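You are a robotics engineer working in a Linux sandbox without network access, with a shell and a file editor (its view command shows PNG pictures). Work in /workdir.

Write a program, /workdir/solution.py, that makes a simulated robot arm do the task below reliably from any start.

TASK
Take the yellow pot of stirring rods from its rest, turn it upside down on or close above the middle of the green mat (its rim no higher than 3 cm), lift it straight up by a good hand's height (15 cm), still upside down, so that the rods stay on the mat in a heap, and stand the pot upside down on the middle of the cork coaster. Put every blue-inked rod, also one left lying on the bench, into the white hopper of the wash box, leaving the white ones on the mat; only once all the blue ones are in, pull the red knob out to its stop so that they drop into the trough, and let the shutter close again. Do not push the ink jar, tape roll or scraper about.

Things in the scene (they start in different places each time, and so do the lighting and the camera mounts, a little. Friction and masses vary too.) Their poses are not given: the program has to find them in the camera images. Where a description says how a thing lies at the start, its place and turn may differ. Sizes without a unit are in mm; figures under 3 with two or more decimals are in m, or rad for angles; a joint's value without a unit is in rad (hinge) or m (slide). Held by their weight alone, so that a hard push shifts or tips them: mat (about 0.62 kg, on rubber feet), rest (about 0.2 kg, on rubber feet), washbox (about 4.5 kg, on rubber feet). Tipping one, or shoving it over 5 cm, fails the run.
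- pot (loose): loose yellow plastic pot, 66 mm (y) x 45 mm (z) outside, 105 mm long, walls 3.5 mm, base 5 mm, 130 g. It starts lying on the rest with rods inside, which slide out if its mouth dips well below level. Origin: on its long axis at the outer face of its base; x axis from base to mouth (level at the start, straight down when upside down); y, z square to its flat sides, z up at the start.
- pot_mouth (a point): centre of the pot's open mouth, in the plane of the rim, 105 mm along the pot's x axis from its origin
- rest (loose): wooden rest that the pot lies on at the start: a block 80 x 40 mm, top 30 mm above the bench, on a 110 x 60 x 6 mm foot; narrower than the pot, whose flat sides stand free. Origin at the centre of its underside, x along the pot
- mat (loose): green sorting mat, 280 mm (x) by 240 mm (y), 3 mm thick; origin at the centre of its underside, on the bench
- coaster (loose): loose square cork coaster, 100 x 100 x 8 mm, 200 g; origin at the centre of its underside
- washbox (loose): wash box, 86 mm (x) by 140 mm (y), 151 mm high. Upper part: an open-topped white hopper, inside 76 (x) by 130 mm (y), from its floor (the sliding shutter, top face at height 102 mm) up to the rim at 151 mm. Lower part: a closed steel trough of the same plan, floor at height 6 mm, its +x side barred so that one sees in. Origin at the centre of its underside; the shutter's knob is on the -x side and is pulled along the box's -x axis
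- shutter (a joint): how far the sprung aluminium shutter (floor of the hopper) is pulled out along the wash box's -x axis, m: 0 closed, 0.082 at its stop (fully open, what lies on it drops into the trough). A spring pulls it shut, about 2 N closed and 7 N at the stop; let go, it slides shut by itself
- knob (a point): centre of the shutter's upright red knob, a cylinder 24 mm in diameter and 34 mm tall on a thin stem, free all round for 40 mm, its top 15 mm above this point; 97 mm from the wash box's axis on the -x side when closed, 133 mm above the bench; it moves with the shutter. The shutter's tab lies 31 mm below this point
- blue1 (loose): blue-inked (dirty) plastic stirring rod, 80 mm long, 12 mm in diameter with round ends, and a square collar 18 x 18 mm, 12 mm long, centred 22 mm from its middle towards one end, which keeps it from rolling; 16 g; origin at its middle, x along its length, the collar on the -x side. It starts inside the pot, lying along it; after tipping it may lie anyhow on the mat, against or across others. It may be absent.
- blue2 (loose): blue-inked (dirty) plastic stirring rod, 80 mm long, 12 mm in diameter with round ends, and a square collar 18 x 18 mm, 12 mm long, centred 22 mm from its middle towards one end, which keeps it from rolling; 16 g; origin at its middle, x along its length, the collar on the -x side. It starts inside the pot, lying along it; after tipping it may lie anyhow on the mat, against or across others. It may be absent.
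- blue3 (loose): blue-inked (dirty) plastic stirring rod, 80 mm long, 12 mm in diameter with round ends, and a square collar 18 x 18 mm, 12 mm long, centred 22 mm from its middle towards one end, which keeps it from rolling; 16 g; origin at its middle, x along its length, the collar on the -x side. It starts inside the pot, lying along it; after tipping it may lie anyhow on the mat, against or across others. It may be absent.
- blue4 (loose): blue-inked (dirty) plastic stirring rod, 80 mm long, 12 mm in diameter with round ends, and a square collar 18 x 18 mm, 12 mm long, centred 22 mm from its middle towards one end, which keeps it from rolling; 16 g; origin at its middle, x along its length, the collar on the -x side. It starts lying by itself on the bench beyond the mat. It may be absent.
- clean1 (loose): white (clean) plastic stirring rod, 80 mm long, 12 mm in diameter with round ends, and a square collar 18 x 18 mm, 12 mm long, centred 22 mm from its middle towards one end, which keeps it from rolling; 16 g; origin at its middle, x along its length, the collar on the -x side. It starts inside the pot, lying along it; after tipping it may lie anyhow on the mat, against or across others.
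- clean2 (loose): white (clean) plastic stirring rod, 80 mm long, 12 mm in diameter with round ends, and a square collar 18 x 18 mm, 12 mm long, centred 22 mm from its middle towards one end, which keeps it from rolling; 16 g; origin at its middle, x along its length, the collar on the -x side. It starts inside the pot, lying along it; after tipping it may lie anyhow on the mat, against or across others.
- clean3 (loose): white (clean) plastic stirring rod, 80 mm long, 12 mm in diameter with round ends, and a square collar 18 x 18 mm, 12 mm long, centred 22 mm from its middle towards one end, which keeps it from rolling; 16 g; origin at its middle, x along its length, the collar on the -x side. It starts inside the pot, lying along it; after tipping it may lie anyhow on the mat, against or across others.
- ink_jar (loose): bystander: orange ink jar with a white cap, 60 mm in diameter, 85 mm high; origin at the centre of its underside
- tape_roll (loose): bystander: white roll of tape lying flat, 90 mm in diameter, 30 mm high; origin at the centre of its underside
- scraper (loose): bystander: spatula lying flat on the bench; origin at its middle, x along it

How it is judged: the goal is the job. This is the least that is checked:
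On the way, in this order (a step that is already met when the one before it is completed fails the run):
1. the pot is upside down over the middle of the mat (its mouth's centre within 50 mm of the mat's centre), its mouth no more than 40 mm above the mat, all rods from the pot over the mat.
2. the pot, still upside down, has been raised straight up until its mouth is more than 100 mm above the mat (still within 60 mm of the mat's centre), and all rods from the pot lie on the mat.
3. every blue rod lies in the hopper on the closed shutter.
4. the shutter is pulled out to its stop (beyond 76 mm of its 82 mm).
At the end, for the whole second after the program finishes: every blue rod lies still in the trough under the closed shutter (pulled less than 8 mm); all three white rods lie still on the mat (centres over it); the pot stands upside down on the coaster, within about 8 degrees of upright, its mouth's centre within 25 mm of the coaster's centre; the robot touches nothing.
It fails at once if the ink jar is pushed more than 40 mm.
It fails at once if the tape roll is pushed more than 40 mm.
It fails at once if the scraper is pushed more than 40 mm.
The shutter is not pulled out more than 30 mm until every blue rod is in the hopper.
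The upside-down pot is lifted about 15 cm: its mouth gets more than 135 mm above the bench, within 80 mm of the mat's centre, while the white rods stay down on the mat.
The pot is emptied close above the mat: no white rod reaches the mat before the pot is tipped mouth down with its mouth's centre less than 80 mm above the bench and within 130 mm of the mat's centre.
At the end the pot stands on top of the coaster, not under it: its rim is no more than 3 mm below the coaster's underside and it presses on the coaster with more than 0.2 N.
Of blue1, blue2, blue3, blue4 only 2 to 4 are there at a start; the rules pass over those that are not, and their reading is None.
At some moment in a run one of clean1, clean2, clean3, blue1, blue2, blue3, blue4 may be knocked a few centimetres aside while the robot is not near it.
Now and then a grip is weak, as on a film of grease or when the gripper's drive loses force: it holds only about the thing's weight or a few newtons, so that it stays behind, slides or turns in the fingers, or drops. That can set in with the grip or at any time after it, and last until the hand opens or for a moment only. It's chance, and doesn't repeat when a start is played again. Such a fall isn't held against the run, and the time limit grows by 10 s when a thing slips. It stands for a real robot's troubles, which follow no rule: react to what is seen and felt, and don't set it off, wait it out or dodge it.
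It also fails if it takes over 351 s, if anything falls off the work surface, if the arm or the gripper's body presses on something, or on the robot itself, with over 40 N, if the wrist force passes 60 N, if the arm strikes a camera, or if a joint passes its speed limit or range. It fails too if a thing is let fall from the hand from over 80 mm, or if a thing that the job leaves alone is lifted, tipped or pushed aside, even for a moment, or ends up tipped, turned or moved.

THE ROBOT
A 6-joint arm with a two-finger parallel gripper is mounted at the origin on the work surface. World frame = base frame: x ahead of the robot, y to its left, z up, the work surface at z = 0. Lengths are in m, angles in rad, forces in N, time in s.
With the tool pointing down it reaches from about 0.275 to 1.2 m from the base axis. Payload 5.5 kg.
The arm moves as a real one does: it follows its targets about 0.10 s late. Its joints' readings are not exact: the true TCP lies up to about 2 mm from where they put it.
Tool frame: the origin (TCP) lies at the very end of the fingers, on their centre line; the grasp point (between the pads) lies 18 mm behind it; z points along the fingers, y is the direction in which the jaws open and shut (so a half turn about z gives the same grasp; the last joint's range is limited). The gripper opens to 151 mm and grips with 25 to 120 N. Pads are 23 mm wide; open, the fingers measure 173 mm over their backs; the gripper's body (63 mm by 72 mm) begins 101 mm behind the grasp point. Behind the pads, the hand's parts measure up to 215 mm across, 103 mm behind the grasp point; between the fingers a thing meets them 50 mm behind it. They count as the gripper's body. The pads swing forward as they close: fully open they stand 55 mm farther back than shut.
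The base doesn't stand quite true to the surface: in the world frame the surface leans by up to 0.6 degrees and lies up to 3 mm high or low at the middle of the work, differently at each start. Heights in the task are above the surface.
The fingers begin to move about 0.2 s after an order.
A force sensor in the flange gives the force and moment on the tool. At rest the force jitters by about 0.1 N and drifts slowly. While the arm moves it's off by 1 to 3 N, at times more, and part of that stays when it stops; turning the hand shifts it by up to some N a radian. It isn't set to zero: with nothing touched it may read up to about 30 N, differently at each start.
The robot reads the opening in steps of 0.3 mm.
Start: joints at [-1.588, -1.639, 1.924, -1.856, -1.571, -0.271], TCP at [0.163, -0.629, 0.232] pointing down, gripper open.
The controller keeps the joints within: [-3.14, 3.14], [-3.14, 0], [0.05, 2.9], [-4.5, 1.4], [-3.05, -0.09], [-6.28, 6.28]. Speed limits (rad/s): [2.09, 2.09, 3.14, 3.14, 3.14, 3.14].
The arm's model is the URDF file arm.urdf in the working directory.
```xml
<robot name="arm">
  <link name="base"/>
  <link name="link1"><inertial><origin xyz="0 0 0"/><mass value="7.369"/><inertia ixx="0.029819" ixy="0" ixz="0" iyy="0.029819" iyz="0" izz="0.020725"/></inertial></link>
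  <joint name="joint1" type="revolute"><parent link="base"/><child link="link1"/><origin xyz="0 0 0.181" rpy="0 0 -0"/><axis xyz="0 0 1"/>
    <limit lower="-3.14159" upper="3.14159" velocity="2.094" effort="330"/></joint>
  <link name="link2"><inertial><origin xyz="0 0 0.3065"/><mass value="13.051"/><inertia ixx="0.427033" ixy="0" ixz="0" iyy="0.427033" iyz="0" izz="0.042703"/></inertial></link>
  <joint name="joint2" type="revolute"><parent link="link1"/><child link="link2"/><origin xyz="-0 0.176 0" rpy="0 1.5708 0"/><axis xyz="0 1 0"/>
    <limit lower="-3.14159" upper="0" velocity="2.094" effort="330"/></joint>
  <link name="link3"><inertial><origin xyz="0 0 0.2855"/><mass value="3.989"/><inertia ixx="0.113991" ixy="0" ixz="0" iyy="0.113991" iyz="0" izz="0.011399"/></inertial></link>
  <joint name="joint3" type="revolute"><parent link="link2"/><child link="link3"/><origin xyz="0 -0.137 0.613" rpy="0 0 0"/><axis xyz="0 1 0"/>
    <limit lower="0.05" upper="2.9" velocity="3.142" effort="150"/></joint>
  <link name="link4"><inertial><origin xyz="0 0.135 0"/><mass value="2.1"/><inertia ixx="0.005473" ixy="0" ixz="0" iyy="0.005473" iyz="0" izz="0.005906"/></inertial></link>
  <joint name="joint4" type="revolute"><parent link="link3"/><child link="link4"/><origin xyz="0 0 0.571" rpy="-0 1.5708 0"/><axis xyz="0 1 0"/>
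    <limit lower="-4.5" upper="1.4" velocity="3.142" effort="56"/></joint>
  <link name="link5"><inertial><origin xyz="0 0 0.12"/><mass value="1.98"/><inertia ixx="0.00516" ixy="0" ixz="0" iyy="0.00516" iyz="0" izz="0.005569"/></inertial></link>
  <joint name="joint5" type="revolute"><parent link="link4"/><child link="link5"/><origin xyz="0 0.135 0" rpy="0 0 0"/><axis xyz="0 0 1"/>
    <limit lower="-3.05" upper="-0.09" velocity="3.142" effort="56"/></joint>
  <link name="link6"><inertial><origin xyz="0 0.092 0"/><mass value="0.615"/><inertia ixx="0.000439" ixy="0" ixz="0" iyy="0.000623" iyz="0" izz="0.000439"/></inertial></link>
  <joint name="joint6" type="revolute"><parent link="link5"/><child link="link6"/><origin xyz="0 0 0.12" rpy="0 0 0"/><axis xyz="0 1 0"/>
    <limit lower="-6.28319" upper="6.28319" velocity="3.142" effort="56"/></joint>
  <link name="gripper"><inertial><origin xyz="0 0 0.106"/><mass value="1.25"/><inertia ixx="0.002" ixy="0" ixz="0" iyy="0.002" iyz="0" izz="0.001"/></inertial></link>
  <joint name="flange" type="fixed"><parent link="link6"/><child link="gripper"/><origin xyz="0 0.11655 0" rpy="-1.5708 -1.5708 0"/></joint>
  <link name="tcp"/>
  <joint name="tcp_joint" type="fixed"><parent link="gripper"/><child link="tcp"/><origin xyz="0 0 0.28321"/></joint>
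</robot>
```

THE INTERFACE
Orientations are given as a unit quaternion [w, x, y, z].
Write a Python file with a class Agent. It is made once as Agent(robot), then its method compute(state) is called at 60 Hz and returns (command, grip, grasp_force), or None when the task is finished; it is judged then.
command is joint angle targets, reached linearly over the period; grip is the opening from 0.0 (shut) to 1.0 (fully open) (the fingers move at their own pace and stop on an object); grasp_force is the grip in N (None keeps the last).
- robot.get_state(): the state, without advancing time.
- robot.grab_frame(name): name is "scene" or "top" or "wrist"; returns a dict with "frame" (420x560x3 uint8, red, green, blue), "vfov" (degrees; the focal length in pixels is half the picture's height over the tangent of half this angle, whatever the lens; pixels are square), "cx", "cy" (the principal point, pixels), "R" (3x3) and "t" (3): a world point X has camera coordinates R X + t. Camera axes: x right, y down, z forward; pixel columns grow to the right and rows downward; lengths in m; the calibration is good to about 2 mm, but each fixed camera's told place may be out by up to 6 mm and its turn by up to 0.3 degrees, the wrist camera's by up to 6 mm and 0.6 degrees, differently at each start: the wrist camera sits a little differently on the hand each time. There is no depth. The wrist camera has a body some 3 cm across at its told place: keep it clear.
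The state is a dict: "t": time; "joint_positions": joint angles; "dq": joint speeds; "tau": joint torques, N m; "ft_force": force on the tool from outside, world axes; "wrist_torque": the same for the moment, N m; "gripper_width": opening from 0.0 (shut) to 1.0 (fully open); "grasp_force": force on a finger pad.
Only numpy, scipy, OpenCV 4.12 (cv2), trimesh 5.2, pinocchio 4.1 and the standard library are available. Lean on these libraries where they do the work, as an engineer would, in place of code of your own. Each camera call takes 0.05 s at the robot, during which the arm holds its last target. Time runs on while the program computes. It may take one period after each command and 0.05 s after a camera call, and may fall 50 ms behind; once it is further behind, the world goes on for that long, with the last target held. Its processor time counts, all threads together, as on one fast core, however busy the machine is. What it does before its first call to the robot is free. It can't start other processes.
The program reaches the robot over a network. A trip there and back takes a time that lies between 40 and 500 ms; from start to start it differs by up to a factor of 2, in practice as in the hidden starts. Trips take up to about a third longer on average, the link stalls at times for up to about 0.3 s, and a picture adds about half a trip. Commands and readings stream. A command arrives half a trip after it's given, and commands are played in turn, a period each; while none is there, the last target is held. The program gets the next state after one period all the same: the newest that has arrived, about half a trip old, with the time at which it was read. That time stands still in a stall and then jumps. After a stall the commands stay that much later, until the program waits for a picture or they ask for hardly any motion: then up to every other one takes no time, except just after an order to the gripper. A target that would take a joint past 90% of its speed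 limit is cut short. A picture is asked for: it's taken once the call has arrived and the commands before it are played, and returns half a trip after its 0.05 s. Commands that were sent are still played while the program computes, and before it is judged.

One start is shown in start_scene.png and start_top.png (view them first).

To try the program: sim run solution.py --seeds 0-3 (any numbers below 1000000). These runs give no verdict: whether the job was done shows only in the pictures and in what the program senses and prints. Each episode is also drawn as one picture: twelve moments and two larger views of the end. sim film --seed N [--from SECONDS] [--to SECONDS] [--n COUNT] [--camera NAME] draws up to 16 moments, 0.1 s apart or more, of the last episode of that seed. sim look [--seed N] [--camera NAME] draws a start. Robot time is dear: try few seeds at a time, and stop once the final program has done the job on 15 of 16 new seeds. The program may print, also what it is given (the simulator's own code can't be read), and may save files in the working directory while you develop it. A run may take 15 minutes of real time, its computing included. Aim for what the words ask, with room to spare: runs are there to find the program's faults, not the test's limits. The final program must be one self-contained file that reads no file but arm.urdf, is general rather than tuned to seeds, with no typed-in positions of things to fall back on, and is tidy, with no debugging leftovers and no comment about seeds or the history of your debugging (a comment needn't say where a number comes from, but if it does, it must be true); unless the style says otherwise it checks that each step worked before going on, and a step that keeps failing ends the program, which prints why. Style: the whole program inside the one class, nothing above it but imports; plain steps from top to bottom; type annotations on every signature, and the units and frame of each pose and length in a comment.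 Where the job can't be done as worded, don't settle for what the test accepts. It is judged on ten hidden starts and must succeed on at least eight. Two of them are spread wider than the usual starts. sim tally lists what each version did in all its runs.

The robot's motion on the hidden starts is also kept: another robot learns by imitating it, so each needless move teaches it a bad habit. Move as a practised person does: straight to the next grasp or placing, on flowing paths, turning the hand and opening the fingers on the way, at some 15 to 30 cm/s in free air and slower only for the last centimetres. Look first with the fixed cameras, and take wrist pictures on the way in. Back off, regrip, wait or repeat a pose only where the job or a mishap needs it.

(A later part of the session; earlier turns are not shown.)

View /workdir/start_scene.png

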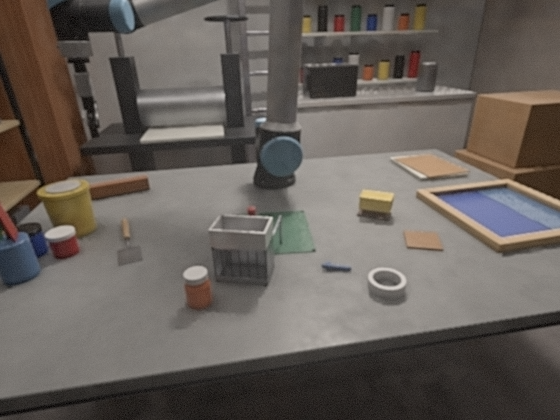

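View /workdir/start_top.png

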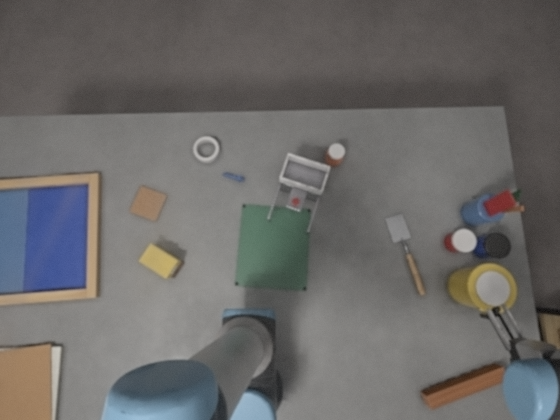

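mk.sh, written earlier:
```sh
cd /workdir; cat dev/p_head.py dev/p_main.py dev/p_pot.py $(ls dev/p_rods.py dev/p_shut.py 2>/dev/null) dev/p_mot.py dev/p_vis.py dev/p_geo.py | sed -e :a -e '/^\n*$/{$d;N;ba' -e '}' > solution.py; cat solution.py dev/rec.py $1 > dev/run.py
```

```bash
cd /workdir; python - <<'E'
def sub(fn,a,b,new):
    s=open(fn).read(); i=s.index(a); j=s.index(b,i) if b else len(s); open(fn,'w').write(s[:i]+new+s[j:])
def rep(fn,a,b):
    s=open(fn).read(); assert a in s,a; open(fn,'w').write(s.replace(a,b))
M='dev/p_main.py'
sub(M,'    def measure_mat',None,'''    def measure_mat(self) -> Step:
        """On the way to the pot, measure the mat; that gives the bench and corrects the top view."""
        rough = self.places["mat"]
        yaw = self.nearest_angle(self.yaw_of(self.places["pot"][:3, 0]), self.pose[3])
        yaw = (2 * yaw + self.pose[3]) / 3
        pose = np.r_[rough[:3, 3] - 0.015 * self.heading(yaw) + 0.26 * self.UP, yaw, 0.0]
        yield from self.move([(pose, self.FAST)])
        view = yield from self.glance()
        mat, share = self.fit(view, self.tint(view, self.GREEN), self.corners(self.MAT), rough,
                              [0.01, 0.01, 0.002, 0.003, 0.003, 0.03], 20)
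        self.require(share > 0.3, "the wrist camera does not see the mat")
        self.places["mat"] = mat
        self.sight_mat_dots(view)
        error = self.placement(self.overview.camera[:3, :3].T @ (self.places["mat"] - rough)[:3, 3])
        self.camera_error["top"], self.overview.camera = error, self.overview.camera @ error
        self.find_things(self.overview)
        self.rod_sites = self.blue_patches(self.overview)

    def sight_mat_dots(self, view: SimpleNamespace) -> None:
        """Add the mat's corner dots in a wrist view to those seen before, and adjust to them all."""
        count = len(self.sightings)
        for dot in self.MAT_DOT * np.array([[1, 1, 1], [1, -1, 1], [-1, 1, 1], [-1, -1, 1]]):
            rim = self.project(view, self.apply(self.places["mat"], dot + self.circle(0.0055, 0)))
            low, high = np.int32(rim.min(0)) - 7, np.int32(rim.max(0)) + 9
            window = np.s_[low[1]:high[1], low[0]:high[0]]
            if low.min() < 0 or np.any(high > view.hidden.shape[::-1]) or view.hidden[window].any():
                continue
            value = view.hsv[window][..., 2]
            dark = np.uint8(value < (np.percentile(value, 4) + np.percentile(value, 50)) / 2)
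            _, _, stats, centres = cv2.connectedComponentsWithStats(dark)
            for (_, _, width, height, area), centre in zip(stats[1:], centres[1:]):
                if (0.7 < area / cv2.contourArea(np.float32(rim)) < 1.5
                        and np.abs([width, height] - np.ptp(rim, axis=0)).max() < 3):
                    self.sightings.append(SimpleNamespace(
                        told=view.told, focal=view.focal, centre=view.centre, dot=dot,
                        pixel=centre + low))
        if len(self.sightings) > count:
            self.adjust_mat_and_camera()
            view.camera = view.told @ self.camera_error["wrist"]

    def adjust_mat_and_camera(self) -> None:
        """Fit the mat, and so the bench, and the wrist camera's mount to all dots seen so far."""
        def unpacked(values: np.ndarray) -> tuple[np.ndarray, np.ndarray]:
            mat_shift, mat_turn, mount_shift, mount_turn = (values * spread).reshape(4, 3)
            mount = pivot @ self.placement(mount_shift, mount_turn) @ np.linalg.inv(pivot)
            return level @ self.placement(mat_shift, mat_turn), self.error_by_fingers @ mount

        def costs(values: np.ndarray) -> np.ndarray:
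            mat, error = unpacked(values)
            for seen in self.sightings:
                seen.camera = seen.told @ error
            off = np.ravel([self.project(seen, self.apply(mat, seen.dot)) - seen.pixel
                            for seen in self.sightings]) / 0.25
            return np.r_[off / (1 + off ** 2 / 4) ** 0.25, values]

        mat = self.places["mat"]
        level = self.placement(mat[:3, 3], [0, 0, self.yaw_of(mat[:3, 0])])
        pivot = self.placement([0, 0.02, 0.18])  # m, camera frame: between the open fingertips
        spread = np.repeat([0.01, 0.007, 0.0004, 0.003], 3)  # m and rad, of the mat and the mount
        mat, self.camera_error["wrist"] = unpacked(
            least_squares(costs, np.zeros(12), method="lm", ftol=1e-3).x)
        slope = -mat[:2, 2] / mat[2, 2]
        self.places["mat"], self.bench = mat, np.r_[slope, mat[2, 3] - slope @ mat[:2, 3]]
        for name in ("coaster", "rest", "box", "jar", "tape"):
            self.places[name][2, 3] = self.bench_height(self.places[name][:3, 3])

''')
rep(M,'''        self.find_things(self.overview)

    def find_things''','''        patch = self.best_patch(self.overview, self.GREEN, 0.13, 0.0, 2 * self.MAT[1, :2], "mat")
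        self.places["mat"], _ = self.fit(
            self.overview, self.tint(self.overview, self.GREEN), self.corners(self.MAT),
            self.on_bench(*patch.place, patch.yaw), self.FLAT, 4)
        self.find_things(self.overview)

    def find_things''')
sub(M,'        """Place the things on the bench','        patch = self.best_patch(view, self.YELLOW','''        """Place the things round the mat from a view of the top camera."""
        patch = self.best_patch(view, self.CORK, 0.22, 0.008, 2 * self.COASTER[1, :2], "coaster")
        self.places["coaster"], _ = self.fit(
            view, self.tint(view, self.CORK), self.corners(self.COASTER),
            self.on_bench(*patch.place, patch.yaw), self.FLAT, 4)
''')
rep(M,"@ on_rest, flat, 6)","@ on_rest, self.FLAT, 6)")
rep(M,'''        for name, score in scores.items():
''','''        for name, score in scores.items():
            score[np.hypot(grid[..., 0], grid[..., 1]) < self.ARM_ZONE] = -np.inf
''')
rep(M,'''        self.places: dict''','''        self.error_by_fingers = np.eye(4)  # the wrist camera's error, as the fingers show it
        self.mount = np.eye(4)  # the wrist camera's told placement in the tool frame
        self.sightings: list[SimpleNamespace] = []  # of the mat's dots by the wrist camera
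        self.overview = SimpleNamespace()  # the top camera's first view
        self.places: dict''')
rep(M,'''        self.steps = self.job()''','''        self.emptied = False  # the pot has been turned over and lifted off the rods
        self.rod_sites: list[SimpleNamespace] = []  # where rods are yet to be looked at
        self.in_hopper = 0  # how many rods have been put there
        self.steps = self.job()''')
V='dev/p_vis.py'
rep(V,"camera=told @ self.camera_error[camera],\n            centre=","told=told,\n            camera=told @ self.camera_error[camera], centre=")
rep(V,"            tool = self.hand_placement(self.pose)\n            centres","            tool = view.tool = told @ np.linalg.inv(self.mount)\n            centres")
rep(V,"    def paint(",'''    def glance(self) -> Step:
        """Take a wrist view once the arm has caught up with its last target."""
        yield from self.wait(0.1)
        return self.look("wrist")

    def paint(''')
rep(V,"        view.hidden[:] = 0\n","        self.mount = np.linalg.inv(tool) @ view.told\n        view.hidden[:] = 0\n")
rep(V,'self.camera_error["wrist"] = np.linalg.inv(seen)','self.camera_error["wrist"] = self.error_by_fingers = np.linalg.inv(seen)')
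rep(V,"        rgb = shot[\"frame\"].astype(np.float32)\n        rgb = cv2.GaussianBlur(rgb,","        rgb = cv2.GaussianBlur(shot[\"frame\"].astype(np.float32),")
rep(V,"radii / ((centres - view.camera[:3, 3]) @ view.camera[:3, 2])","radii / np.maximum((centres - view.camera[:3, 3]) @ view.camera[:3, 2], 0.01)")
T='dev/p_mot.py'
sub(T,'    def settle','    def creep','')
sub(T,'        boxes = [("box"','        gaps =','''        boxes = [("rest", self.REST), ("pot", self.pot_box)]
        boxes += [("box", part) for part in (self.HOPPER, self.TAB, self.RAIL, self.RAIL[::-1] * [1, -1, 1])]
''')
rep(T,"self.RAIL[::-1] * [1, -1, 1]","self.OTHER_RAIL")
H='dev/p_head.py'
sub(H,'    RAILS =','    KNOB =','''    TAB = np.array([[-0.118, -0.032, 0.095], [-0.043, 0.032, 0.148]])  # with the knob on it
    RAIL = np.array([[-0.165, 0.06, 0.0], [-0.043, 0.072, 0.104]])  # with its leg
    OTHER_RAIL = RAIL - [0, 0.132, 0]
''')
sub(H,'    KNOB_BOX','    MAT_DOT','''    SHUTTER_TOP, SHUTTER_TRAVEL = 0.102, 0.082  # m
''')
sub(H,'    BACK =','    RIM_H','''    ARM_ZONE = 0.27  # m round the base axis, where the hand cannot work
    FLAT = (0.01, 0.01, 1e-4, 1e-4, 1e-4, 0.1)  # m and rad: the doubt about a thing standing flat
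''')
S='dev/p_rodsee.py'
sub(S,'        red, green, blue = cv2.split','        seen = 1 -','''        red, green, blue = cv2.split(view.rgb)
        value = view.hsv[..., 2]
        blueness = np.clip((blue - np.maximum(green, 1.15 * red)) / (value + 20) / 0.07 - 0.5, 0, 1)
        # A white rod is less green than the mat round it, glare or not, or brighter than the bench.
        greenness = (green - (red + blue) / 2) / (value + 20)
        mat_greenness = cv2.morphologyEx(cv2.blur(greenness, (5, 5)), cv2.MORPH_CLOSE, np.ones((91, 91)))
        on_mat = np.clip(3 - 5 * greenness / np.maximum(mat_greenness, 0.01), 0, 1)
        bench = cv2.resize(cv2.medianBlur(np.uint8(value[::4, ::4]), 17), value.shape[::-1]) + 1.0
        on_bench = np.clip(8 * value / bench - 8.8, 0, 1) * np.clip(3 - view.hsv[..., 1] / 0.08, 0, 1)
        whiteness = np.where(mat_greenness > 0.055, on_mat * np.clip(value / 20 - 3, 0, 1), on_bench)
        whiteness *= 1 - blueness
''')
sub(S,'        steps = np.arange(-75, 76)','    def rod_points','''        yaws, responses = np.radians(np.arange(0, 180, 6)), []
        frames = [self.placement([*around[:2], height], [0, 0, yaw]) for yaw in yaws]
        cells = np.float32([[0, 0], [180, 0], [0, 180], [180, 180]])  # of a plan, 2 mm to a cell
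        for frame in frames:
            pixels = self.project(view, self.apply(frame, np.c_[cells - 90, [0] * 4] * 0.002))
            plan = cv2.warpPerspective(evidence, cv2.getPerspectiveTransform(np.float32(pixels), cells), (181, 181))
            responses.append(1.5 * cv2.blur(plan, (39, 5)) - 0.8 * cv2.blur(np.maximum(plan, 0), (39, 11)))
        responses = np.array(responses)
        peaks = (responses == maximum_filter(responses, (3, 3, 9))) & (responses > 0.15)
        guesses = [self.apply(frames[turn], np.array([column - 90, row - 90, 0]) * 0.002)
                   + way * np.outer(self.ROD_ENDS, frames[turn][:3, 0])
                   for turn, row, column in np.argwhere(peaks)[np.argsort(-responses[peaks])[:80]]
                   for way in (1, -1)]
        return np.reshape(guesses, (-1, 2, 3))

''')
rep(S,'''-> list[np.ndarray]:
        """Rough rods, flat at `height` (world z) near `around`: stripes of `evidence`, best first."""''','''-> np.ndarray:
        """Rough rods, flat at `height` (world z, m) near `around`: the stripes of `evidence`."""''')
sub(S,'    def find_rods','    def rod_balls','''    def find_rods(self, views: Sequence[SimpleNamespace], around: np.ndarray) -> list[SimpleNamespace]:
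        """The rods near a place, from one or two wrist views between which they have not moved."""
        found, eye = [], views[-1].camera[:3, 3]
        colours = [self.rod_colours(view) for view in views]
        rises = np.dstack(np.meshgrid(*[np.arange(-0.008, 0.03, 0.004)] * 2)).reshape(-1, 2, 1)
        for colour, most, least in (("blue", 4, 0.45), ("white", 3, 0.3)):
            layers = [np.dstack([view.rgb, seen[colour]]) for view, seen in zip(views, colours)]
            guesses = self.rod_guesses(views[-1], colours[-1][colour], around, around[2] + 0.012)
            guesses = guesses[self.distance_to_things(guesses.mean(1)) > 0]
            for _ in range(min(most, len(guesses))):
                scores = self.rod_match(views[-1], layers[-1], guesses)
                if scores.max() < 0.1:
                    break
                tries = [self.refine_rod(views[-1:], layers[-1:], rod, around[2], 4, 0.003)
                         for rod in guesses[np.argsort(-scores)[:4]]]
                rod = tries[int(np.argmax([score for _, score in tries]))][0]
                if len(views) > 1:
                    raised = rod + rises * (eye - rod) / (eye - rod)[:, 2:]
                    rod = raised[self.rod_match(views[0], layers[0], raised).argmax()]
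                floor = max(self.floor_height(rod[0]), around[2] - self.MAT[1, 2])
                rod, score = self.refine_rod(views, layers, rod, floor, 10, 0.0015)
                if score < least:
                    break
                found.append(SimpleNamespace(colour=colour, ends=rod, floor=floor, score=score))
                centres, radii = self.rod_balls(rod)
                for view, layer in zip(views, layers):
                    covered = np.zeros_like(view.hidden)
                    self.paint(view, covered, centres, radii + 0.001)
                    layer[covered > 0, 3] = 0
        return found

    def blue_patches(self, view: SimpleNamespace) -> list[SimpleNamespace]:
        """Sites at which a fixed camera sees what may be a blue rod outside the wash box."""
        box = np.zeros_like(view.hidden)
        outline = self.project(view, self.apply(self.places["box"], self.corners(self.HOPPER)))
        cv2.fillConvexPoly(box, cv2.convexHull(np.int32(outline)), 1)
        sites = []
        for patch in self.patches(view, self.BLUE, 0.14, 0.008):
            place = self.on_bench(*patch.place)[:3, 3]
            pixel = np.int32(self.project(view, place))
            if (0.03 < patch.size[0] < 0.15 and 3e-4 < patch.area < 0.006 and not box[pixel[1], pixel[0]]
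                    and self.inside_mat(place) > -0.33 and np.hypot(*patch.place) > self.ARM_ZONE):
                sites.append(self.site(place, patch.yaw, self.inside_mat(place) > 0))
        return sites

    def site(self, place: np.ndarray, yaw: float, crowded: bool) -> SimpleNamespace:
        """A place on the mat or bench (m) where rods are expected, lying roughly along `yaw`."""
        return SimpleNamespace(place=np.r_[place[:2], self.floor_height(place)], yaw=yaw, crowded=crowded)

''')
E
cat > dev/p_rods.py <<'E'
    # ------------------------------------------------------------------ the rods

    def put_blue_rods_in_hopper(self) -> Step:
        """Visit every site with rods, until neither the hand's nor the top camera sees a blue one."""
        for _ in range(self.MOST_ROD_VISITS):
            if not self.rod_sites:
                self.rod_sites = [site for site in self.blue_patches(self.look("top"))
                                  if not self.is_among(site, self.empty_sites)]
            if not self.rod_sites:
                self.require(self.in_hopper > 0, "no blue rod was found")
                return
            site = self.rod_sites.pop(0)
            rods = yield from self.inspect(site)
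            wanted = [rod for rod in rods if rod.colour == "blue" or self.is_off_mat(rod)]
            if not wanted:
                self.empty_sites.append(site)
                continue
            grasp = self.plan_grasp(wanted, rods) or self.plan_grasp(self.blockers(rods), rods)
            self.require(grasp, "no rod can be reached with the fingers")
            self.remember([rod for rod in wanted if rod is not grasp.rod], rods, grasp)
            try:
                yield from self.pick_up(grasp)
                if grasp.rod.colour == "blue":
                    yield from self.drop_in_hopper(grasp)
                else:
                    yield from self.lay_on_mat(grasp, rods)
            except self.Slip:
                print(f"{self.state['t']:.1f} s: the {grasp.rod.colour} rod is not held; looking for it.")
                yield from self.open_fingers(grasp.opening)
                self.rod_sites.insert(0, self.site(self.lost_at, grasp.pose[3], True))
                self.empty_sites = []
        raise self.Failure("the blue rods keep getting away")

    @staticmethod
    def is_among(site: SimpleNamespace, sites: Sequence[SimpleNamespace], within: float = 0.04) -> bool:
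        """Whether a site is `within` some distance (m) of one of `sites`."""
        return any(np.linalg.norm(site.place - other.place) < within for other in sites)

    def is_off_mat(self, rod: SimpleNamespace) -> bool:
        """Whether a clearly seen rod has its middle on the mat's very edge or just beyond it."""
        return rod.score > 0.9 and -0.06 < self.inside_mat(self.rod_points(rod.ends, np.zeros(1))[0]) < 0.006

    def gap_between(self, rod: SimpleNamespace, others: Sequence[SimpleNamespace]) -> float:
        """The least level distance (m) between a rod's axis and the axes of the other rods."""
        return min((cdist(self.rod_balls(rod.ends)[0][:, :2], self.rod_balls(other.ends)[0][:, :2]).min()
                    for other in others if other is not rod), default=np.inf)

    def blockers(self, rods: Sequence[SimpleNamespace]) -> list[SimpleNamespace]:
        """The white rods that lie against a blue one."""
        blue = [rod for rod in rods if rod.colour == "blue"]
        return [rod for rod in rods if rod.colour == "white" and self.gap_between(rod, blue) < 0.035]

    def remember(self, left: Sequence[SimpleNamespace], rods: Sequence[SimpleNamespace],
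                 grasp: SimpleNamespace) -> None:
        """Note where the rods that are `left` lie, in place of older notes of the same rods."""
        staying = [rod for rod in rods if rod is not grasp.rod]
        sites = [self.site(rod.ends.mean(0), self.yaw_of(rod.ends[1] - rod.ends[0]),
                           self.gap_between(rod, staying) < 0.035) for rod in left]
        seen = sites + [self.site(grasp.rod.ends.mean(0), 0.0, False)]
        self.rod_sites = sites + [old for old in self.rod_sites if not self.is_among(old, seen, 0.06)]

    def inspect(self, site: SimpleNamespace) -> Step:
        """Come in over a site and return the rods there, seen from two sides if they are crowded."""
        self.grip = 0.03
        yaw = self.nearest_angle(site.yaw, self.pose[3], np.pi)
        near = np.r_[site.place + 0.04 * self.heading(yaw) + 0.065 * self.UP, yaw, 0.0]
        while self.clearance(near, self.grip) < 0.015:
            near = self.shifted(near, 0.02)
        back = (self.pose - near)[:2] / max(np.linalg.norm((self.pose - near)[:2]), 0.001)
        far = self.shifted(near, 0.05) + np.r_[0.075 * back, 0.0, 0.0, 0.0]
        if self.clearance(far, self.grip) < 0.02:
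            far[2] = max(far[2], site.place[2] + self.HOPPER[1, 2] + 0.025)
        views = []
        for pose in (far, near) if site.crowded else (near,):
            yield from self.travel(pose)
            views.append((yield from self.glance()))
        self.sight_mat_dots(views[-1])
        for view in views:
            view.camera = view.told @ self.camera_error["wrist"]
        rods = self.find_rods(views, site.place)
        if not site.crowded and any(self.gap_between(rod, rods) < 0.025 for rod in rods if rod.colour == "blue"):
            yield from self.travel(far)
            rods = self.find_rods([(yield from self.glance()), *views], site.place)
        return rods

    def grasps_on(self, rod: SimpleNamespace, rods: Sequence[SimpleNamespace]) -> list[SimpleNamespace]:
        """The ways to grip a rod from above without gripping another, each with a cost.

        The fingers come straight down where there is room beside the rod. Otherwise they come
        down beyond one of its ends and slide along it, pushing its neighbours away.
        """
        def lowest_tip(place: np.ndarray, yaw: float, half_span: float, margin: float) -> float:
            local = np.abs((centres - place)[:, :2] @ [[np.cos(yaw), -np.sin(yaw)], [np.sin(yaw), np.cos(yaw)]])
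            apart = np.linalg.norm(np.maximum(local - [0.0115, half_span], 0), axis=1)
            under = apart < radii + margin
            tops = centres[under, 2] + np.sqrt((radii[under] + margin) ** 2 - apart[under] ** 2)
            return np.max(tops, initial=rod.floor + 0.0025)

        def add(cost: float, place: np.ndarray, yaw: float, tip: float, width: float, play: float,
                margin: float, entry: np.ndarray | None = None) -> None:
            yaw = self.nearest_angle(yaw, self.pose[3], np.pi)
            grasps.append(SimpleNamespace(
                rod=rod, cost=cost + 0.5 * abs(yaw - self.pose[3]) + 4 * covered, width=width,
                opening=width + play, pose=np.r_[place[:2], tip - self.setback(width), yaw, 0.0],
                margin=min(margin, play / 2), entry=entry, above=above))

        balls = [self.rod_balls(other.ends) for other in rods if other is not rod]
        centres = np.vstack([np.zeros((0, 3))] + [centres for centres, _ in balls])
        radii = np.concatenate([[]] + [radii for _, radii in balls])
        axis = self.rod_balls(rod.ends)[0]
        apart = cdist(centres[:, :2], axis[:, :2])
        covered = np.any((apart < 0.008) & (centres[:, 2:] > axis[:, 2] + 0.005))
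        above = np.max((centres[:, 2] + radii)[apart.min(1) < 0.06], initial=axis[:, 2].max() + 0.01)
        along_rod, grasps = self.yaw_of(rod.ends[1] - rod.ends[0]), []
        collar = 0.018 if rod.ends[0, 2] < rod.floor + 0.0105 else 0.022  # it may lie on an edge
        for along in (-0.041, -0.033, -0.026, -0.019, -0.012, -0.002, 0.005, 0.013, 0.021, 0.029, 0.036):
            place = self.rod_points(rod.ends, np.array([along]))[0]
            width = collar if -0.04 < along < -0.004 else 0.012
            for turn, play, margin in product((0.0, 0.25, -0.25), (0.012, 0.007, 0.004), (0.004, 0.0015)):
                play += 0.027 * abs(turn)
                tip = lowest_tip(place, along_rod + turn, (width + play) / 2 + 0.011, margin)
                tip = max(tip, place[2] - 0.012)
                if tip < place[2] - 0.0028:
                    cost = 50 * abs(along + 0.002) + 4 * abs(turn) + 200 * max(tip - place[2] + 0.005, 0)
                    cost += 0.006 / min(margin, play / 2 - 0.0135 * abs(turn))
                    add(cost, place, along_rod + turn, tip, width, play, margin)
        place = self.rod_points(rod.ends, np.zeros(1))[0]
        tip = lowest_tip(place, along_rod + np.pi / 2, 0.057, 0.002)
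        if tip < rod.ends[:, 2].min() - 0.003 and np.ptp(rod.ends[:, 2]) < 0.008:
            add(8.0, place, along_rod + np.pi / 2, tip, 0.08, 0.012, 0.004)
        for along, width in ((-0.026, collar), (0.024, 0.012)):
            place, entry = self.rod_points(rod.ends, np.array([along, np.sign(along) * 0.057]))
            tip = max(place[2] - 0.0055, lowest_tip(entry, along_rod, width / 2 + 0.014, 0.003))
            if max(tip, lowest_tip(place, along_rod, 0.0, 0.0)) < place[2] - 0.0028 and (
                    lowest_tip(place, along_rod, 0.0, 0.0) <= tip):
                add(10.0 + 20 * along, place, along_rod, tip, width, 0.006, 0.003, entry)
        return grasps

    def plan_grasp(self, wanted: Sequence[SimpleNamespace], rods: Sequence[SimpleNamespace]) -> SimpleNamespace | None:
        """The cheapest grasp on one of the wanted rods for which the hand has room."""
        grasps = [grasp for rod in wanted for grasp in self.grasps_on(rod, rods)]
        best, lowest = None, np.inf
        for index in np.argsort([grasp.cost for grasp in grasps]):
            grasp = grasps[index]
            if grasp.cost >= lowest:
                break
            entry = grasp.pose if grasp.entry is None else np.r_[grasp.entry[:2], grasp.pose[2:]]
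            poses = (grasp.pose, entry, self.shifted(entry, 0.03))
            gap = min(self.clearance(pose, grasp.opening) for pose in poses)
            cost = grasp.cost + 1000 * max(0.012 - gap, 0)
            if gap > 0.002 and cost < lowest and self.reach(poses):
                best, lowest = grasp, cost
        return best

    def pick_up(self, grasp: SimpleNamespace) -> Step:
        """Bring the fingers round a rod and grip it; raise Slip if they do not get just that rod."""
        self.grip, self.lost_at = grasp.opening, grasp.pose[:3]
        down = grasp.pose if grasp.entry is None else np.r_[grasp.entry[:2], grasp.pose[2:]]
        over = np.r_[down[:2], grasp.above + 0.004, down[3:]]
        legs = [*self.route(self.pose, self.shifted(over, 0.012), 0.008), (over, 0.1)]
        alone = grasp.margin >= 0.003 and down[2] < grasp.rod.floor + 0.004
        if alone:
            yield from self.move([*legs, (down, 0.06)], 0.3)
        else:
            feel = self.shifted(down, 0.005) if grasp.margin >= 0.003 else over
            yield from self.move([*legs, (feel, 0.06)], 0.3)
            if (yield from self.creep(down, (feel - down)[2] / 0.015, self.UP, 3.0)):
                if self.pose[2] > down[2] + 0.004:
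                    raise self.Slip
        if grasp.entry is not None:
            yield from self.move([(np.r_[grasp.pose[:2], self.pose[2:]], 0.04)], 0.2)
        width = yield from self.close_fingers(25.0)
        if not 0.009 < width < grasp.width + 0.006 or self.state["grasp_force"] < 10:
            raise self.Slip
        self.held_width = width
        rod = grasp.rod.ends + np.r_[0, 0, 0]
        self.rod_in_hand = self.apply(np.linalg.inv(self.hand_placement(self.pose)), rod)
        self.load = self.rod_balls(self.rod_in_hand)[0]

    def measure_rod_in_hand(self, view: SimpleNamespace) -> None:
        """Find how far the blue rod has swung and slid between the pads."""
        pads = np.array([self.rod_in_hand[0, 0] * 0, 0.0, self.rod_in_hand[:, 2].mean()])
        slides = np.outer(np.arange(-0.4, 0.41, 0.1), self.rod_in_hand[1] - self.rod_in_hand[0])
        changes = list(product(np.radians(np.arange(-80, 81, 10)), slides))
        rods = np.array([self.apply(self.placement(pads, [0, swing, 0]), self.rod_in_hand + slide - pads)
                         for swing, slide in changes])
        layers = np.dstack([view.rgb, self.rod_colours(view)["blue"]])
        scores = self.rod_match(view, layers, self.apply(view.tool, rods))
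        scores -= [0.15 * abs(swing) + 5 * np.linalg.norm(slide) for swing, slide in changes]
        self.rod_in_hand = rods[scores.argmax()]
        self.load = self.rod_balls(self.rod_in_hand)[0]

    def rod_pose(self, place: np.ndarray, yaw: float) -> np.ndarray:
        """The hand pose at `yaw` that holds the rod's middle over `place` and nothing lower than it."""
        lowest = max(self.load[:, 2].max() + 0.007, -self.setback(self.held_width))
        return self.hand_pose(np.r_[self.load[:, :2].mean(0), lowest], place, yaw, 0.0)

    def hopper_pose(self, height: float) -> np.ndarray:
        """The hand pose that holds the rod along the hopper, `height` (m) above the bench."""
        rod = self.apply(self.hand_placement(self.pose), self.rod_in_hand)
        across = abs(np.diff(self.rod_in_hand[:, 1])[0]) > 0.04
        yaw = self.nearest_angle(self.yaw_of(self.places["box"][:3, 0 if across else 1]), self.pose[3], np.pi)
        aside = 0.007 * (-1) ** self.in_hopper
        return self.rod_pose(self.apply(self.places["box"], np.array([aside, 0.0, height])), yaw)

    def drop_in_hopper(self, grasp: SimpleNamespace) -> Step:
        """Lift the rod clear of the heap, carry it over the hopper and let it go inside."""
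        lifted = self.shifted(self.pose, grasp.above - grasp.rod.floor + 0.015)
        over = self.hopper_pose(self.HOPPER[1, 2] + 0.03)
        yield from self.move([(lifted, 0.12), *self.route(lifted, over)])
        view = yield from self.glance()
        if self.in_hopper == 0:
            self.measure_wash_box(view)
        self.measure_rod_in_hand(view)
        height = self.SHUTTER_TOP + (0.018, 0.03, 0.045)[min(self.in_hopper, 2)]
        yield from self.move([(self.hopper_pose(height), 0.15)], 0.3)
        self.in_hopper += 1
        yield from self.open_fingers(self.held_width + 0.01)
        self.way_out = [(np.r_[self.pose[:2], over[2], self.pose[3:]], 0.2)]

    def lay_on_mat(self, grasp: SimpleNamespace, rods: Sequence[SimpleNamespace]) -> Step:
        """Put a white rod down on the nearest free part of the mat."""
        grid = np.dstack(np.meshgrid(*[np.linspace(-0.07, 0.07, 8)] * 2, [self.MAT[1, 2] + 0.004]))
        places = self.apply(self.places["mat"], grid.reshape(-1, 3))
        others = [self.rod_balls(rod.ends)[0] for rod in rods if rod is not grasp.rod]
        poses, costs = [self.rod_pose(place, self.pose[3]) for place in places], []
        for pose in poses:
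            rod = self.apply(self.hand_placement(pose), self.load)
            room = min([cdist(rod, other).min() for other in others] + [0.045])
            room = min(room, self.clearance(pose, grasp.opening) + 0.02)
            costs.append(np.linalg.norm((pose - self.pose)[:2]) - 20 * room)
        down = poses[int(np.argmin(costs))]
        lifted, over = self.shifted(self.pose, 0.045), self.shifted(down, 0.045)
        yield from self.move([(lifted, 0.12), *self.route(lifted, over), (down, 0.08)])
        yield from self.open_fingers(self.held_width + 0.01)
        self.way_out = [(over, 0.2)]

E
cat > dev/p_shut.py <<'E'
    # ------------------------------------------------------------------ the wash box

    def measure_wash_box(self, view: SimpleNamespace) -> None:
        """Place the wash box from a wrist view of its knob and of the hopper's rim."""
        knob = np.vstack([self.KNOB + self.circle(0.012, height) for height in (-0.019, 0.015)])
        box, share = self.fit(view, self.tint(view, self.RED), knob, self.places["box"],
                              [0.008, 0.008, 1e-4, 1e-4, 1e-4, 1e-4], 20)
        self.require(share > 0.3, "the wrist camera does not see the knob")
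        at_knob = box @ self.placement(self.KNOB)
        loop = np.array([[1, 1], [1, -1], [-1, -1], [-1, 1]])
        rim = np.vstack([loop * self.HOPPER[1, :2], loop[::-1] * (self.HOPPER[1, :2] - 0.005)])
        rim = np.c_[rim, np.full(8, self.HOPPER[1, 2])] - self.KNOB
        edges = np.c_[np.arange(8), [1, 2, 3, 0, 5, 6, 7, 4]]
        at_knob, share = self.fit(view, self.whiteness(view), rim, at_knob,
                                  [3e-4, 3e-4, 3e-4, 1e-4, 1e-4, 0.03], 6, edges)
        self.places["box"] = at_knob @ self.placement(-self.KNOB) if share > 0.3 else box

    def knob_pose(self, pulled: float) -> np.ndarray:
        """The hand pose with the jaws fore and aft of the knob, the shutter `pulled` out (m)."""
        yaw = self.nearest_angle(self.yaw_of(self.places["box"][:3, 1]), self.pose[3], np.pi)
        knob = self.apply(self.places["box"], self.KNOB - [pulled, 0, 0])
        return self.hand_pose(np.array([0, 0, -0.013]), knob, yaw, 0.0)

    def blue_in_hopper(self, view: SimpleNamespace) -> bool:
        """Whether a wrist view shows a blue rod on the shutter."""
        grid = np.dstack(np.meshgrid(np.linspace(-0.034, 0.034, 20), np.linspace(-0.06, 0.06, 35),
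                                     [self.SHUTTER_TOP + 0.008]))
        pixels = self.project(view, self.apply(self.places["box"], grid))
        return np.mean(self.sample(self.rod_colours(view)["blue"], pixels) > 0.5) > 0.015

    def work_shutter(self) -> Step:
        """Pull the knob to its stop, lead it back, and see that the hopper is empty."""
        outward, slack = -self.places["box"][:3, 0], 0.002  # m: never press the shut shutter in
        for _ in range(self.MOST_TRIES):
            self.grip = 0.042
            over = self.shifted(self.knob_pose(slack), 0.045)
            yield from self.travel(over, [(self.knob_pose(slack), 0.12)])
            width = yield from self.close_fingers(40.0)
            at_stop = False
            if abs(width - 0.024) < 0.004:
                yield from self.move([(self.knob_pose(self.SHUTTER_TRAVEL - 0.004), 0.12)])
                yield from self.creep(self.knob_pose(self.SHUTTER_TRAVEL + 0.003), 0.9, -outward, 3.0)
                yield from self.wait(0.4)
                at_stop = abs(self.opening() - width) < 0.004
                yield from self.move([(self.knob_pose(slack), 0.12)])
            yield from self.open_fingers(0.042)
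            ahead = np.r_[0.04 * self.heading(over[3]), 0.0, 0.0]
            yield from self.move([(over, 0.2), (self.shifted(over + ahead, 0.03), 0.2)])
            view = yield from self.glance()
            before = self.apply(self.places["box"], self.KNOB)
            self.measure_wash_box(view)
            shut = np.linalg.norm(self.apply(self.places["box"], self.KNOB) - before) < 0.006
            if at_stop and shut and not self.blue_in_hopper(view):
                return
            print(f"{self.state['t']:.1f} s: the hopper is not seen empty and shut; pulling again.")
        raise self.Failure("the shutter does not empty the hopper")

E
cat > dev/p_pot.py <<'E'
    # ------------------------------------------------------------------ the pot

    def empty_pot_and_put_it_down(self) -> Step:
        """Take the pot, empty it on the mat and stand it on the coaster; retake it if it is lost."""
        for _ in range(self.MOST_TRIES):
            try:
                yield from self.take_pot()
                if not self.emptied:
                    yield from self.turn_pot_over()
                yield from self.stand_pot_on_coaster()
                return
            except self.Slip:
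                print(f"{self.state['t']:.1f} s: the pot is not where it should be; looking for it.")
                yield from self.find_lost_pot()
        raise self.Failure("the pot keeps slipping")

    def pot_grasp(self, back: float = 0.0) -> np.ndarray:
        """The hand pose that grips the pot's sides near its centre of mass, drawn `back` (m).

        A lying pot is taken from a little behind, so that the hand stays above the bench when the
        pot is upside down; one that already stands so is taken from above.
        """
        pot = self.places["pot"]
        yaw, dip = self.yaw_of(pot[:3, 1]) - np.pi / 2, np.arcsin(-pot[2, 0])
        point, lean = np.array([0.047, 0, self.pot_box[1, 2] - 0.0185]), self.POT_LEAN - dip
        if dip > 1.0:
            point, lean = np.array([0.025, 0, 0]), 0.0
        pads = np.array([0, 0, back - self.PAD_CENTRE - self.setback(2 * self.pot_box[1, 1])])
        return self.hand_pose(pads, self.apply(pot, point), self.nearest_angle(yaw, self.pose[3]), lean)

    def take_pot(self) -> Step:
        """Come in from behind the pot's base, measure it from near, and grip it."""
        self.grip = 2 * self.pot_box[1, 1] + 0.032
        for _ in range(2):
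            yield from self.travel(self.shifted(self.pot_grasp(0.05), 0.06))
            view = yield from self.glance()
            self.lost_at = self.apply(self.places["pot"], self.pot_box.mean(0))
            self.places["pot"], share = self.fit(
                view, self.tint(view, self.YELLOW), self.corners(self.pot_box), self.places["pot"],
                [0.008, 0.008, 0.002, 0.01, 0.01, 0.05], 24)
            if share < 0.5:
                raise self.Slip
            if self.base_shows(view, self.places["pot"]):
                break
            self.require(self.places["pot"][2, 0] > -0.8, "the pot stands with its mouth up")
            self.places["pot"] = self.places["pot"] @ self.placement(self.POT[1] * [1, 0, 0], [0, 0, np.pi])
        else:
            raise self.Failure("neither end of the pot looks like its base")
        yield from self.move([(self.pot_grasp(0.03), 0.2), (self.pot_grasp(), 0.1)])
        width = yield from self.close_fingers(40.0)
        if abs(width - 2 * self.pot_box[1, 1]) > 0.005 or self.state["grasp_force"] < 15:
            raise self.Slip
        self.held_width = width
        self.hold_pot(self.hand_placement(self.pose), self.places["pot"])

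    def base_shows(self, view: SimpleNamespace, pot: np.ndarray) -> bool:
        """Whether the pot's end at its origin is closed: a pale label in an even yellow face."""
        grid = np.dstack(np.meshgrid([0.0], *[np.linspace(-1, 1, 7)] * 2, indexing="ij")[0:3]).reshape(7, 3, 7).transpose(0, 2, 1)
        label = self.project(view, self.apply(pot, grid * 0.006))
        face = self.project(view, self.apply(pot, (grid * (self.pot_box[1] - 0.005))[::6, ::6]))
        yellow, value = self.tint(view, self.YELLOW), view.hsv[..., 2]
        level = self.sample(yellow, face).min()
        return bool(level > 0.15 and self.sample(yellow, label).max() < 0.6 * level
                    and np.ptp(self.sample(value, label)) < 0.4 * self.sample(value, label).max())

    def hold_pot(self, tool: np.ndarray, pot: np.ndarray) -> None:
        """Note how the pot sits in the hand, given the placements of both."""
        self.pot_in_hand = np.linalg.inv(tool) @ pot
        self.load = self.apply(self.pot_in_hand, self.corners(self.pot_box))

    def level_lean(self) -> float:
        """The hand's lean at which the pot in it is level."""
        return float(np.arctan2(self.pot_in_hand[2, 0], -self.pot_in_hand[0, 0]))

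    def pot_pose(self, point: np.ndarray, place: np.ndarray, yaw: float, dip: float) -> np.ndarray:
        """The hand pose that puts `point` (m, pot frame) at `place`, the mouth dipped by `dip`."""
        return self.hand_pose(self.apply(self.pot_in_hand, point), place, yaw, self.level_lean() - dip)

    def measure_pot_in_hand(self) -> Step:
        """Find how the pot sits between the fingers now.

        If it has turned too far to be stood upside down, put it down and raise Slip.
        """
        view = yield from self.glance()
        self.sight_mat_dots(view)
        pads = self.placement([0, 0, -self.PAD_CENTRE - self.setback(self.held_width)])
        yellow, fits = self.tint(view, self.YELLOW), []
        for slid, turn in product((0.0, 0.012), (0.0, 0.25, -0.25, 0.5, -0.5, 0.8, -0.8)):
            guess = pads @ self.placement([0, 0, slid], [0, turn, 0]) @ np.linalg.inv(pads)
            fits.append(self.fit(view, yellow, self.corners(self.pot_box), view.tool @ guess @ self.pot_in_hand,
                                 [0.004, 0.003, 0.004, 0.01, 0.08, 0.01], 16))
            if fits[-1][1] > 0.8:
                break
        pot, share = fits[int(np.argmax([share for _, share in fits]))]
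        if share > 0.55:
            self.hold_pot(view.tool, pot)
        if share <= 0.55 or self.level_lean() < self.POT_LEAN / 2:
            yield from self.set_pot_down()
            raise self.Slip

    def set_pot_down(self) -> Step:
        """Lower a pot that is badly held until it touches something."""
        lowest = self.apply(self.hand_placement(self.pose), self.load)[:, 2].min()
        drop = lowest - self.floor_height(self.pose[:3])
        if drop > 0.05:
            yield from self.move([(self.shifted(self.pose, 0.05 - drop), 0.15)])
        yield from self.creep(self.shifted(self.pose, -min(drop, 0.05)), 2.0, self.UP, 3.0)
        self.lost_at = self.pose[:3]

    def find_lost_pot(self) -> Step:
        """Let go, rise, and find on which of its faces the pot has come to lie."""
        yield from self.open_fingers(max(self.opening(), 2 * self.pot_box[1, 1]) + 0.03)
        clear = self.shifted(self.pose, 0.04, 0.05)
        over = np.r_[self.lost_at[:2] + 0.03 * self.heading(self.pose[3])[:2], 0.24, self.pose[3], 0.0]
        yield from self.move([(clear, 0.15), (np.r_[clear[:2], 0.2, clear[3:]], self.FAST), (over, self.FAST)])
        view = yield from self.glance()
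        patch = self.best_patch(view, self.YELLOW, 0.2, 0.045, (0.115, 0.075), "pot")
        yellow, fits = self.tint(view, self.YELLOW), []
        lying = [(box, 0.0, under + box[1, 2], turn) for box in (self.POT, self.POT[:, [0, 2, 1]])
                 for under in (0.002, self.REST[1, 2]) for turn in (0.0, 0.3, -0.3)]
        standing = [(self.POT, np.pi / 2, 0.056, turn) for turn in np.arange(6) * np.pi / 6]
        for box, dip, height, turn in lying + standing:
            middle = self.unproject(view, self.project(view, self.on_bench(*patch.place)[None, :3, 3] + 0.045 * self.UP), height)[0]
            yaw = self.nearest_angle(patch.yaw + turn, self.pose[3], np.pi)
            guess = self.placement(middle, [0, 0, yaw]) @ self.placement([0, 0, 0], [0, dip, 0])
            pot, share = self.fit(view, yellow, self.corners(box) - box.mean(0), guess,
                                  [0.01, 0.01, 0.01, 0.05, 0.1, 0.1], 20)
            fits.append((pot @ self.placement(-box.mean(0)), box, share))
        self.places["pot"], self.pot_box, share = fits[int(np.argmax([fit[2] for fit in fits]))]
        self.require(share > 0.5, "the pot cannot be made out")

    def best_yaw(self, poses_at: Callable[[float], list[np.ndarray]],
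                 cost_of: Callable[[float], float]) -> float:
        """The cheapest yaw at which the arm can take a series of poses with room to spare."""
        best, lowest = None, np.inf
        yaws = self.pose[3] + np.radians(np.arange(-150, 151, 10))
        for cost, yaw in sorted((cost_of(yaw), yaw) for yaw in yaws):
            if cost >= lowest:
                break
            poses = poses_at(yaw)
            path = self.reach(poses)
            if path is not None:
                gap = min(self.clearance(pose, self.held_width, joints, ["pot"])
                          for pose, joints in zip(poses[::2], path[::2]))
                cost += 100 * max(0.025 - gap, 0)
                if gap > 0.005 and cost < lowest:
                    best, lowest = yaw, cost
        self.require(best is not None, "there is no room for the hand with the pot")
        return best

    def turning_cost(self, yaw: float) -> float:
        """Prefer little turning."""
        return abs(yaw - self.pose[3])

    def pouring_cost(self, yaw: float) -> float:
        """Prefer little turning, and much mat ahead of the mouth for the rods to slide on."""
        ahead = np.abs(self.heading(yaw) @ self.places["mat"][:3, :2]) + 1e-6
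        return self.turning_cost(yaw) + 25 * max(0.15 - np.min(self.MAT[1, :2] / ahead), 0)

    def pouring_pose(self, yaw: float, dip: float) -> np.ndarray:
        """The hand pose with the pot's lower lip just above the mat and its mouth dipped by `dip`.

        The lip is short of the mat's middle, as the rods slide out ahead of it, and it draws back
        a little from them as the upper lip comes down.
        """
        lip = np.array([self.pot_box[1, 0], 0.0, self.pot_box[0, 2]])
        short = np.interp(dip, np.radians([45, 75]), [0.035, 0.048])
        place = self.apply(self.places["mat"], (self.MAT[1, 2] + self.RIM_HEIGHT) * self.UP)
        return self.pot_pose(lip, place - short * self.heading(yaw), yaw, dip)

    def pouring_poses(self, yaw: float, last: float = np.pi / 2) -> list[np.ndarray]:
        """Hand poses that turn the pot from its present dip to the dip `last`."""
        first = np.clip(self.level_lean() - self.pose[4], 0, last)
        return [self.pouring_pose(yaw, dip) for dip in np.linspace(first, last, 13)]

    def turn_pot_over(self) -> Step:
        """Carry the pot level to the mat, turn it over low down, and lift it straight up.

        The upper lip may meet rods that lie two deep, so its last centimetre is felt. If it does,
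        the rim nudges the top ones off sideways and comes down again.
        """
        yaw = self.best_yaw(self.pouring_poses, self.pouring_cost)
        lifted, over = self.shifted(self.pose, 0.03), self.shifted(self.pouring_poses(yaw)[0], 0.025)
        yield from self.move([(lifted, 0.15), *self.route(lifted, over, ignore=["pot", "rest"])])
        yield from self.measure_pot_in_hand()
        clear = np.arccos((self.HEAP_HEIGHT - self.RIM_HEIGHT) / (2 * self.pot_box[1, 2]))
        yield from self.move([(pose, 0.15) for pose in self.pouring_poses(yaw, clear)], 0.3)
        down = self.pouring_pose(yaw, np.pi / 2)
        touched = yield from self.creep(down, 1.0, self.UP, 5.0)
        for aside in (0.018, -0.018):
            if touched:
                pot = self.hand_placement(self.pose) @ self.pot_in_hand
                upper_lip = self.apply(pot, self.pot_box[1] * [1, 0, 1])
                spare = upper_lip[2] - self.floor_height(upper_lip) - self.RIM_HEIGHT
                beside = down + np.r_[aside * self.heading(yaw + np.pi / 2), 0, 0]
                yield from self.move([(self.shifted(beside, min(spare, 0.011)), 0.06)], 0.25)
                touched = yield from self.creep(beside, 0.8, self.UP, 5.0)
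        yield from self.move([(self.shifted(self.pose, 0.15), 0.2)])
        self.rod_sites.insert(0, self.site(self.places["mat"][:3, 3] + 0.035 * self.heading(yaw), yaw, True))
        yield from self.measure_pot_in_hand()
        self.emptied = True

    def coaster_poses(self, yaw: float) -> list[np.ndarray]:
        """Hand poses with the pot upside down 6 cm above the coaster, just above it, and on it."""
        middle = self.apply(self.places["coaster"], self.COASTER[1] * self.UP)
        down = self.pot_pose(self.pot_box[1] * [1, 0, 0], middle, yaw, np.pi / 2)
        return [self.shifted(down, 0.06), self.shifted(down, 0.005), down]

    def stand_pot_on_coaster(self) -> Step:
        """Lower the upside-down pot on the coaster until it is felt, let go, and see that it stands."""
        over, near, down = self.coaster_poses(self.best_yaw(self.coaster_poses, self.turning_cost))
        start = np.r_[self.pose[:2], max(self.pose[2], over[2]), self.pose[3:]]
        yield from self.move([(start, 0.2), *self.route(start, over, ignore=["pot"]),
                              (self.shifted(down, 0.015), 0.2), (near, 0.06)])
        yield from self.creep(self.shifted(down, -0.008), 1.1, self.UP, 2.5)
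        self.places["pot"] = self.hand_placement(self.pose) @ self.pot_in_hand
        self.lost_at = self.places["pot"][:3, 3]
        yield from self.open_fingers(self.held_width + 0.03)
        yield from self.move([(self.shifted(self.pose, 0.045, 0.06), 0.2)])
        view = yield from self.glance()
        pot, share = self.fit(view, self.tint(view, self.YELLOW), self.corners(self.pot_box),
                              self.places["pot"], [0.002, 0.005, 0.005, 0.03, 0.03, 0.03], 16)
        mouth = self.apply(pot, self.pot_box[1] * [1, 0, 0]) - self.places["coaster"][:3, 3]
        if share < 0.5 or pot[2, 0] > -0.99 or np.hypot(*mouth[:2]) > 0.018:
            raise self.Slip
        self.places["pot"] = pot

E
python - <<'E'
def sub(fn,a,b,new):
    s=open(fn).read(); i=s.index(a); j=s.index(b,i) if b else len(s); open(fn,'w').write(s[:i]+new+s[j:])
def rep(fn,a,b):
    s=open(fn).read(); assert a in s,a; open(fn,'w').write(s.replace(a,b))
M='/workdir/dev/p_main.py';T='/workdir/dev/p_mot.py';H='/workdir/dev/p_head.py';P='/workdir/dev/p_pot.py'
rep(M,"        self.in_hopper = 0","""        self.empty_sites: list[SimpleNamespace] = []  # where the hand has looked in vain
        self.rod_in_hand = np.zeros((2, 3))  # m, tool frame
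        self.lost_at = np.zeros(3)  # m, where a thing that has slipped was last held
        self.way_out: Agent.Legs = []  # how the hand leaves what it has just let go
        self.in_hopper = 0""")
rep(H,"from functools import partial\n","from itertools import product\n")
rep(H,"import least_squares\n","import least_squares\nfrom scipy.spatial.distance import cdist\n")
rep(H,"    RATE = 60","    MOST_TRIES, MOST_ROD_VISITS = 4, 20\n    RATE = 60")
rep(T,"goal: np.ndarray, ignore: Sequence[str] = ()) -> Legs:","goal: np.ndarray, room: float = 0.025,\n              ignore: Sequence[str] = ()) -> Legs:")
rep(T,"min(0.025, *(0.9","min(room, *(0.9")
rep(T,"    def command(",'''    def travel(self, goal: np.ndarray, then: Legs = ()) -> Step:
        """Leave what the hand has just let go, and flow on to `goal` and the legs after it."""
        legs, self.way_out = self.way_out, []
        yield from self.move([*legs, *self.route(legs[-1][0] if legs else self.pose, goal), *then])

    def command(''')
rep(T,"                lost, path = True, path[:tick + len(window)]\n","                self.lost_at = self.tool_at(self.state[\"joint_positions\"])[:3, 3]\n                lost, path = True, path[:tick + len(window)]\n")
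rep(T,"self.opening() < self.held_width - 0.008","self.opening() < 0.7 * self.held_width")
sub(P,"        grid = np.dstack(np.meshgrid([0.0]","        label =","        grid = np.stack(np.meshgrid([0.0], *[np.linspace(-1, 1, 7)] * 2), -1)[:, 0]\n")
E
cat > dev/rec.py <<'E'

import pickle as _pk, time as _tm, inspect as _in
_Base=Agent
class Agent(_Base):
    def __init__(s,robot):
        s.out=open(f'data/r_{_tm.time():.0f}_{__import__("secrets").token_hex(2)}.pkl','wb'); print(s.out.name)
        class R:
            def grab_frame(_,n):
                f=robot.grab_frame(n); fr=_in.currentframe().f_back.f_back
                if fr.f_code.co_name=='glance': fr=fr.f_back
                g=dict(f,name=n,tag=fr.f_code.co_name,q=s.joints.copy(),p=s.pose.copy(),st=s.state,
                    ctx={k:getattr(s,k) for k in 'places bench camera_error pot_in_hand pot_box mount rod_in_hand load held_width'.split()})
                _pk.dump(('f',g),s.out); return f
        _Base.__init__(s,R())
    def compute(s,st):
        r=_Base.compute(s,st)
        g=s.steps; names=[]
        while g is not None and g.gi_frame is not None: names.append(g.gi_code.co_name); g=g.gi_yieldfrom
        _pk.dump(('s',st,s.joints,s.grip,s.pose,names),s.out); s.out.flush()
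        return r
    def say(s,*a): print(f"{s.state['t']:.1f}",*a)
    def measure_pot_in_hand(s):
        yield from _Base.measure_pot_in_hand(s); H=s.pot_in_hand; s.say('inhand',np.degrees(s.level_lean()).round(1),(H[:3,3]*1e3).round(1),'yaw',np.degrees(s.pose[3]).round(),'bench',np.degrees(s.bench[:2]).round(2),(s.places['mat'][2,3]*1e3).round(1),len(s.sightings))
    def creep(s,goal,*a,**k):
        r=yield from _Base.creep(s,goal,*a,**k)
        if r: s.say('creep hit, left',((goal-s.pose)*[1e3,1e3,1e3,57.3,57.3]).round(1))
        return r
    def find_rods(s,v,c):
        r=_Base.find_rods(s,v,c); s.say('rods',len(v),' '.join(f"{x.colour[0]}{x.score:.1f}[{(x.ends[0,2]-x.floor)*1e3:.0f},{(x.ends[1,2]-x.floor)*1e3:.0f}]" for x in r)); return r
    def pick_up(s,g):
        al=(g.pose[:2]-s.rod_points(g.rod.ends,np.zeros(1))[0,:2])@(g.rod.ends[1]-g.rod.ends[0])[:2]/.056
        s.say(f"pick {g.rod.colour} cost {g.cost:.1f} along {al*1e3:.0f} open {g.opening*1e3:.0f} tip {(g.pose[2]-g.rod.floor)*1e3:.1f} margin {g.margin*1e3:.1f} slide {g.entry is not None}")
        yield from _Base.pick_up(s,g); s.say('  width',round(s.held_width*1e3,1))
    def measure_rod_in_hand(s,v):
        a=s.rod_in_hand; _Base.measure_rod_in_hand(s,v); d=np.abs(s.rod_in_hand-a).max()
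        if d>1e-4: s.say('  rod moved in hand',((s.rod_in_hand-a)*1e3).round().ravel())
    def measure_wash_box(s,v):
        a=s.places['box']; _Base.measure_wash_box(s,v); d=np.linalg.inv(a)@s.places['box']; s.say('box shift',(d[:3,3]*1e3).round(1),np.degrees(d[1,0]).round(1))
E
sh dev/mk.sh; sed -i "s/    if 'ctx' in f: a.__dict__.update(f\['ctx'\])/    if 'ctx' in f: a.__dict__.update(f['ctx'])\n    if f['name']=='wrist' and 'mount' not in f.get('ctx',{}): C=np.eye(4);C[:3,:3]=f['R'].T;C[:3,3]=-f['R'].T@f['t']; a.mount=np.linalg.inv(fk(f['q']))@C/" dev/t3.py
sed -i "s/^    c=np.mean(\[r.ends.mean/    t=time.time(); g=a.plan_grasp([r for r in rods if r.colour=='blue'],rods) if setattr(a,'joints',fs[-1]['q']) is None else 0; print('plan',round(time.time()-t,2),g and (round(g.cost,1),g.pose,g.opening,g.margin,g.entry))\n&/" dev/t3.py; python dev/t3.py; python dev/t2.py
```

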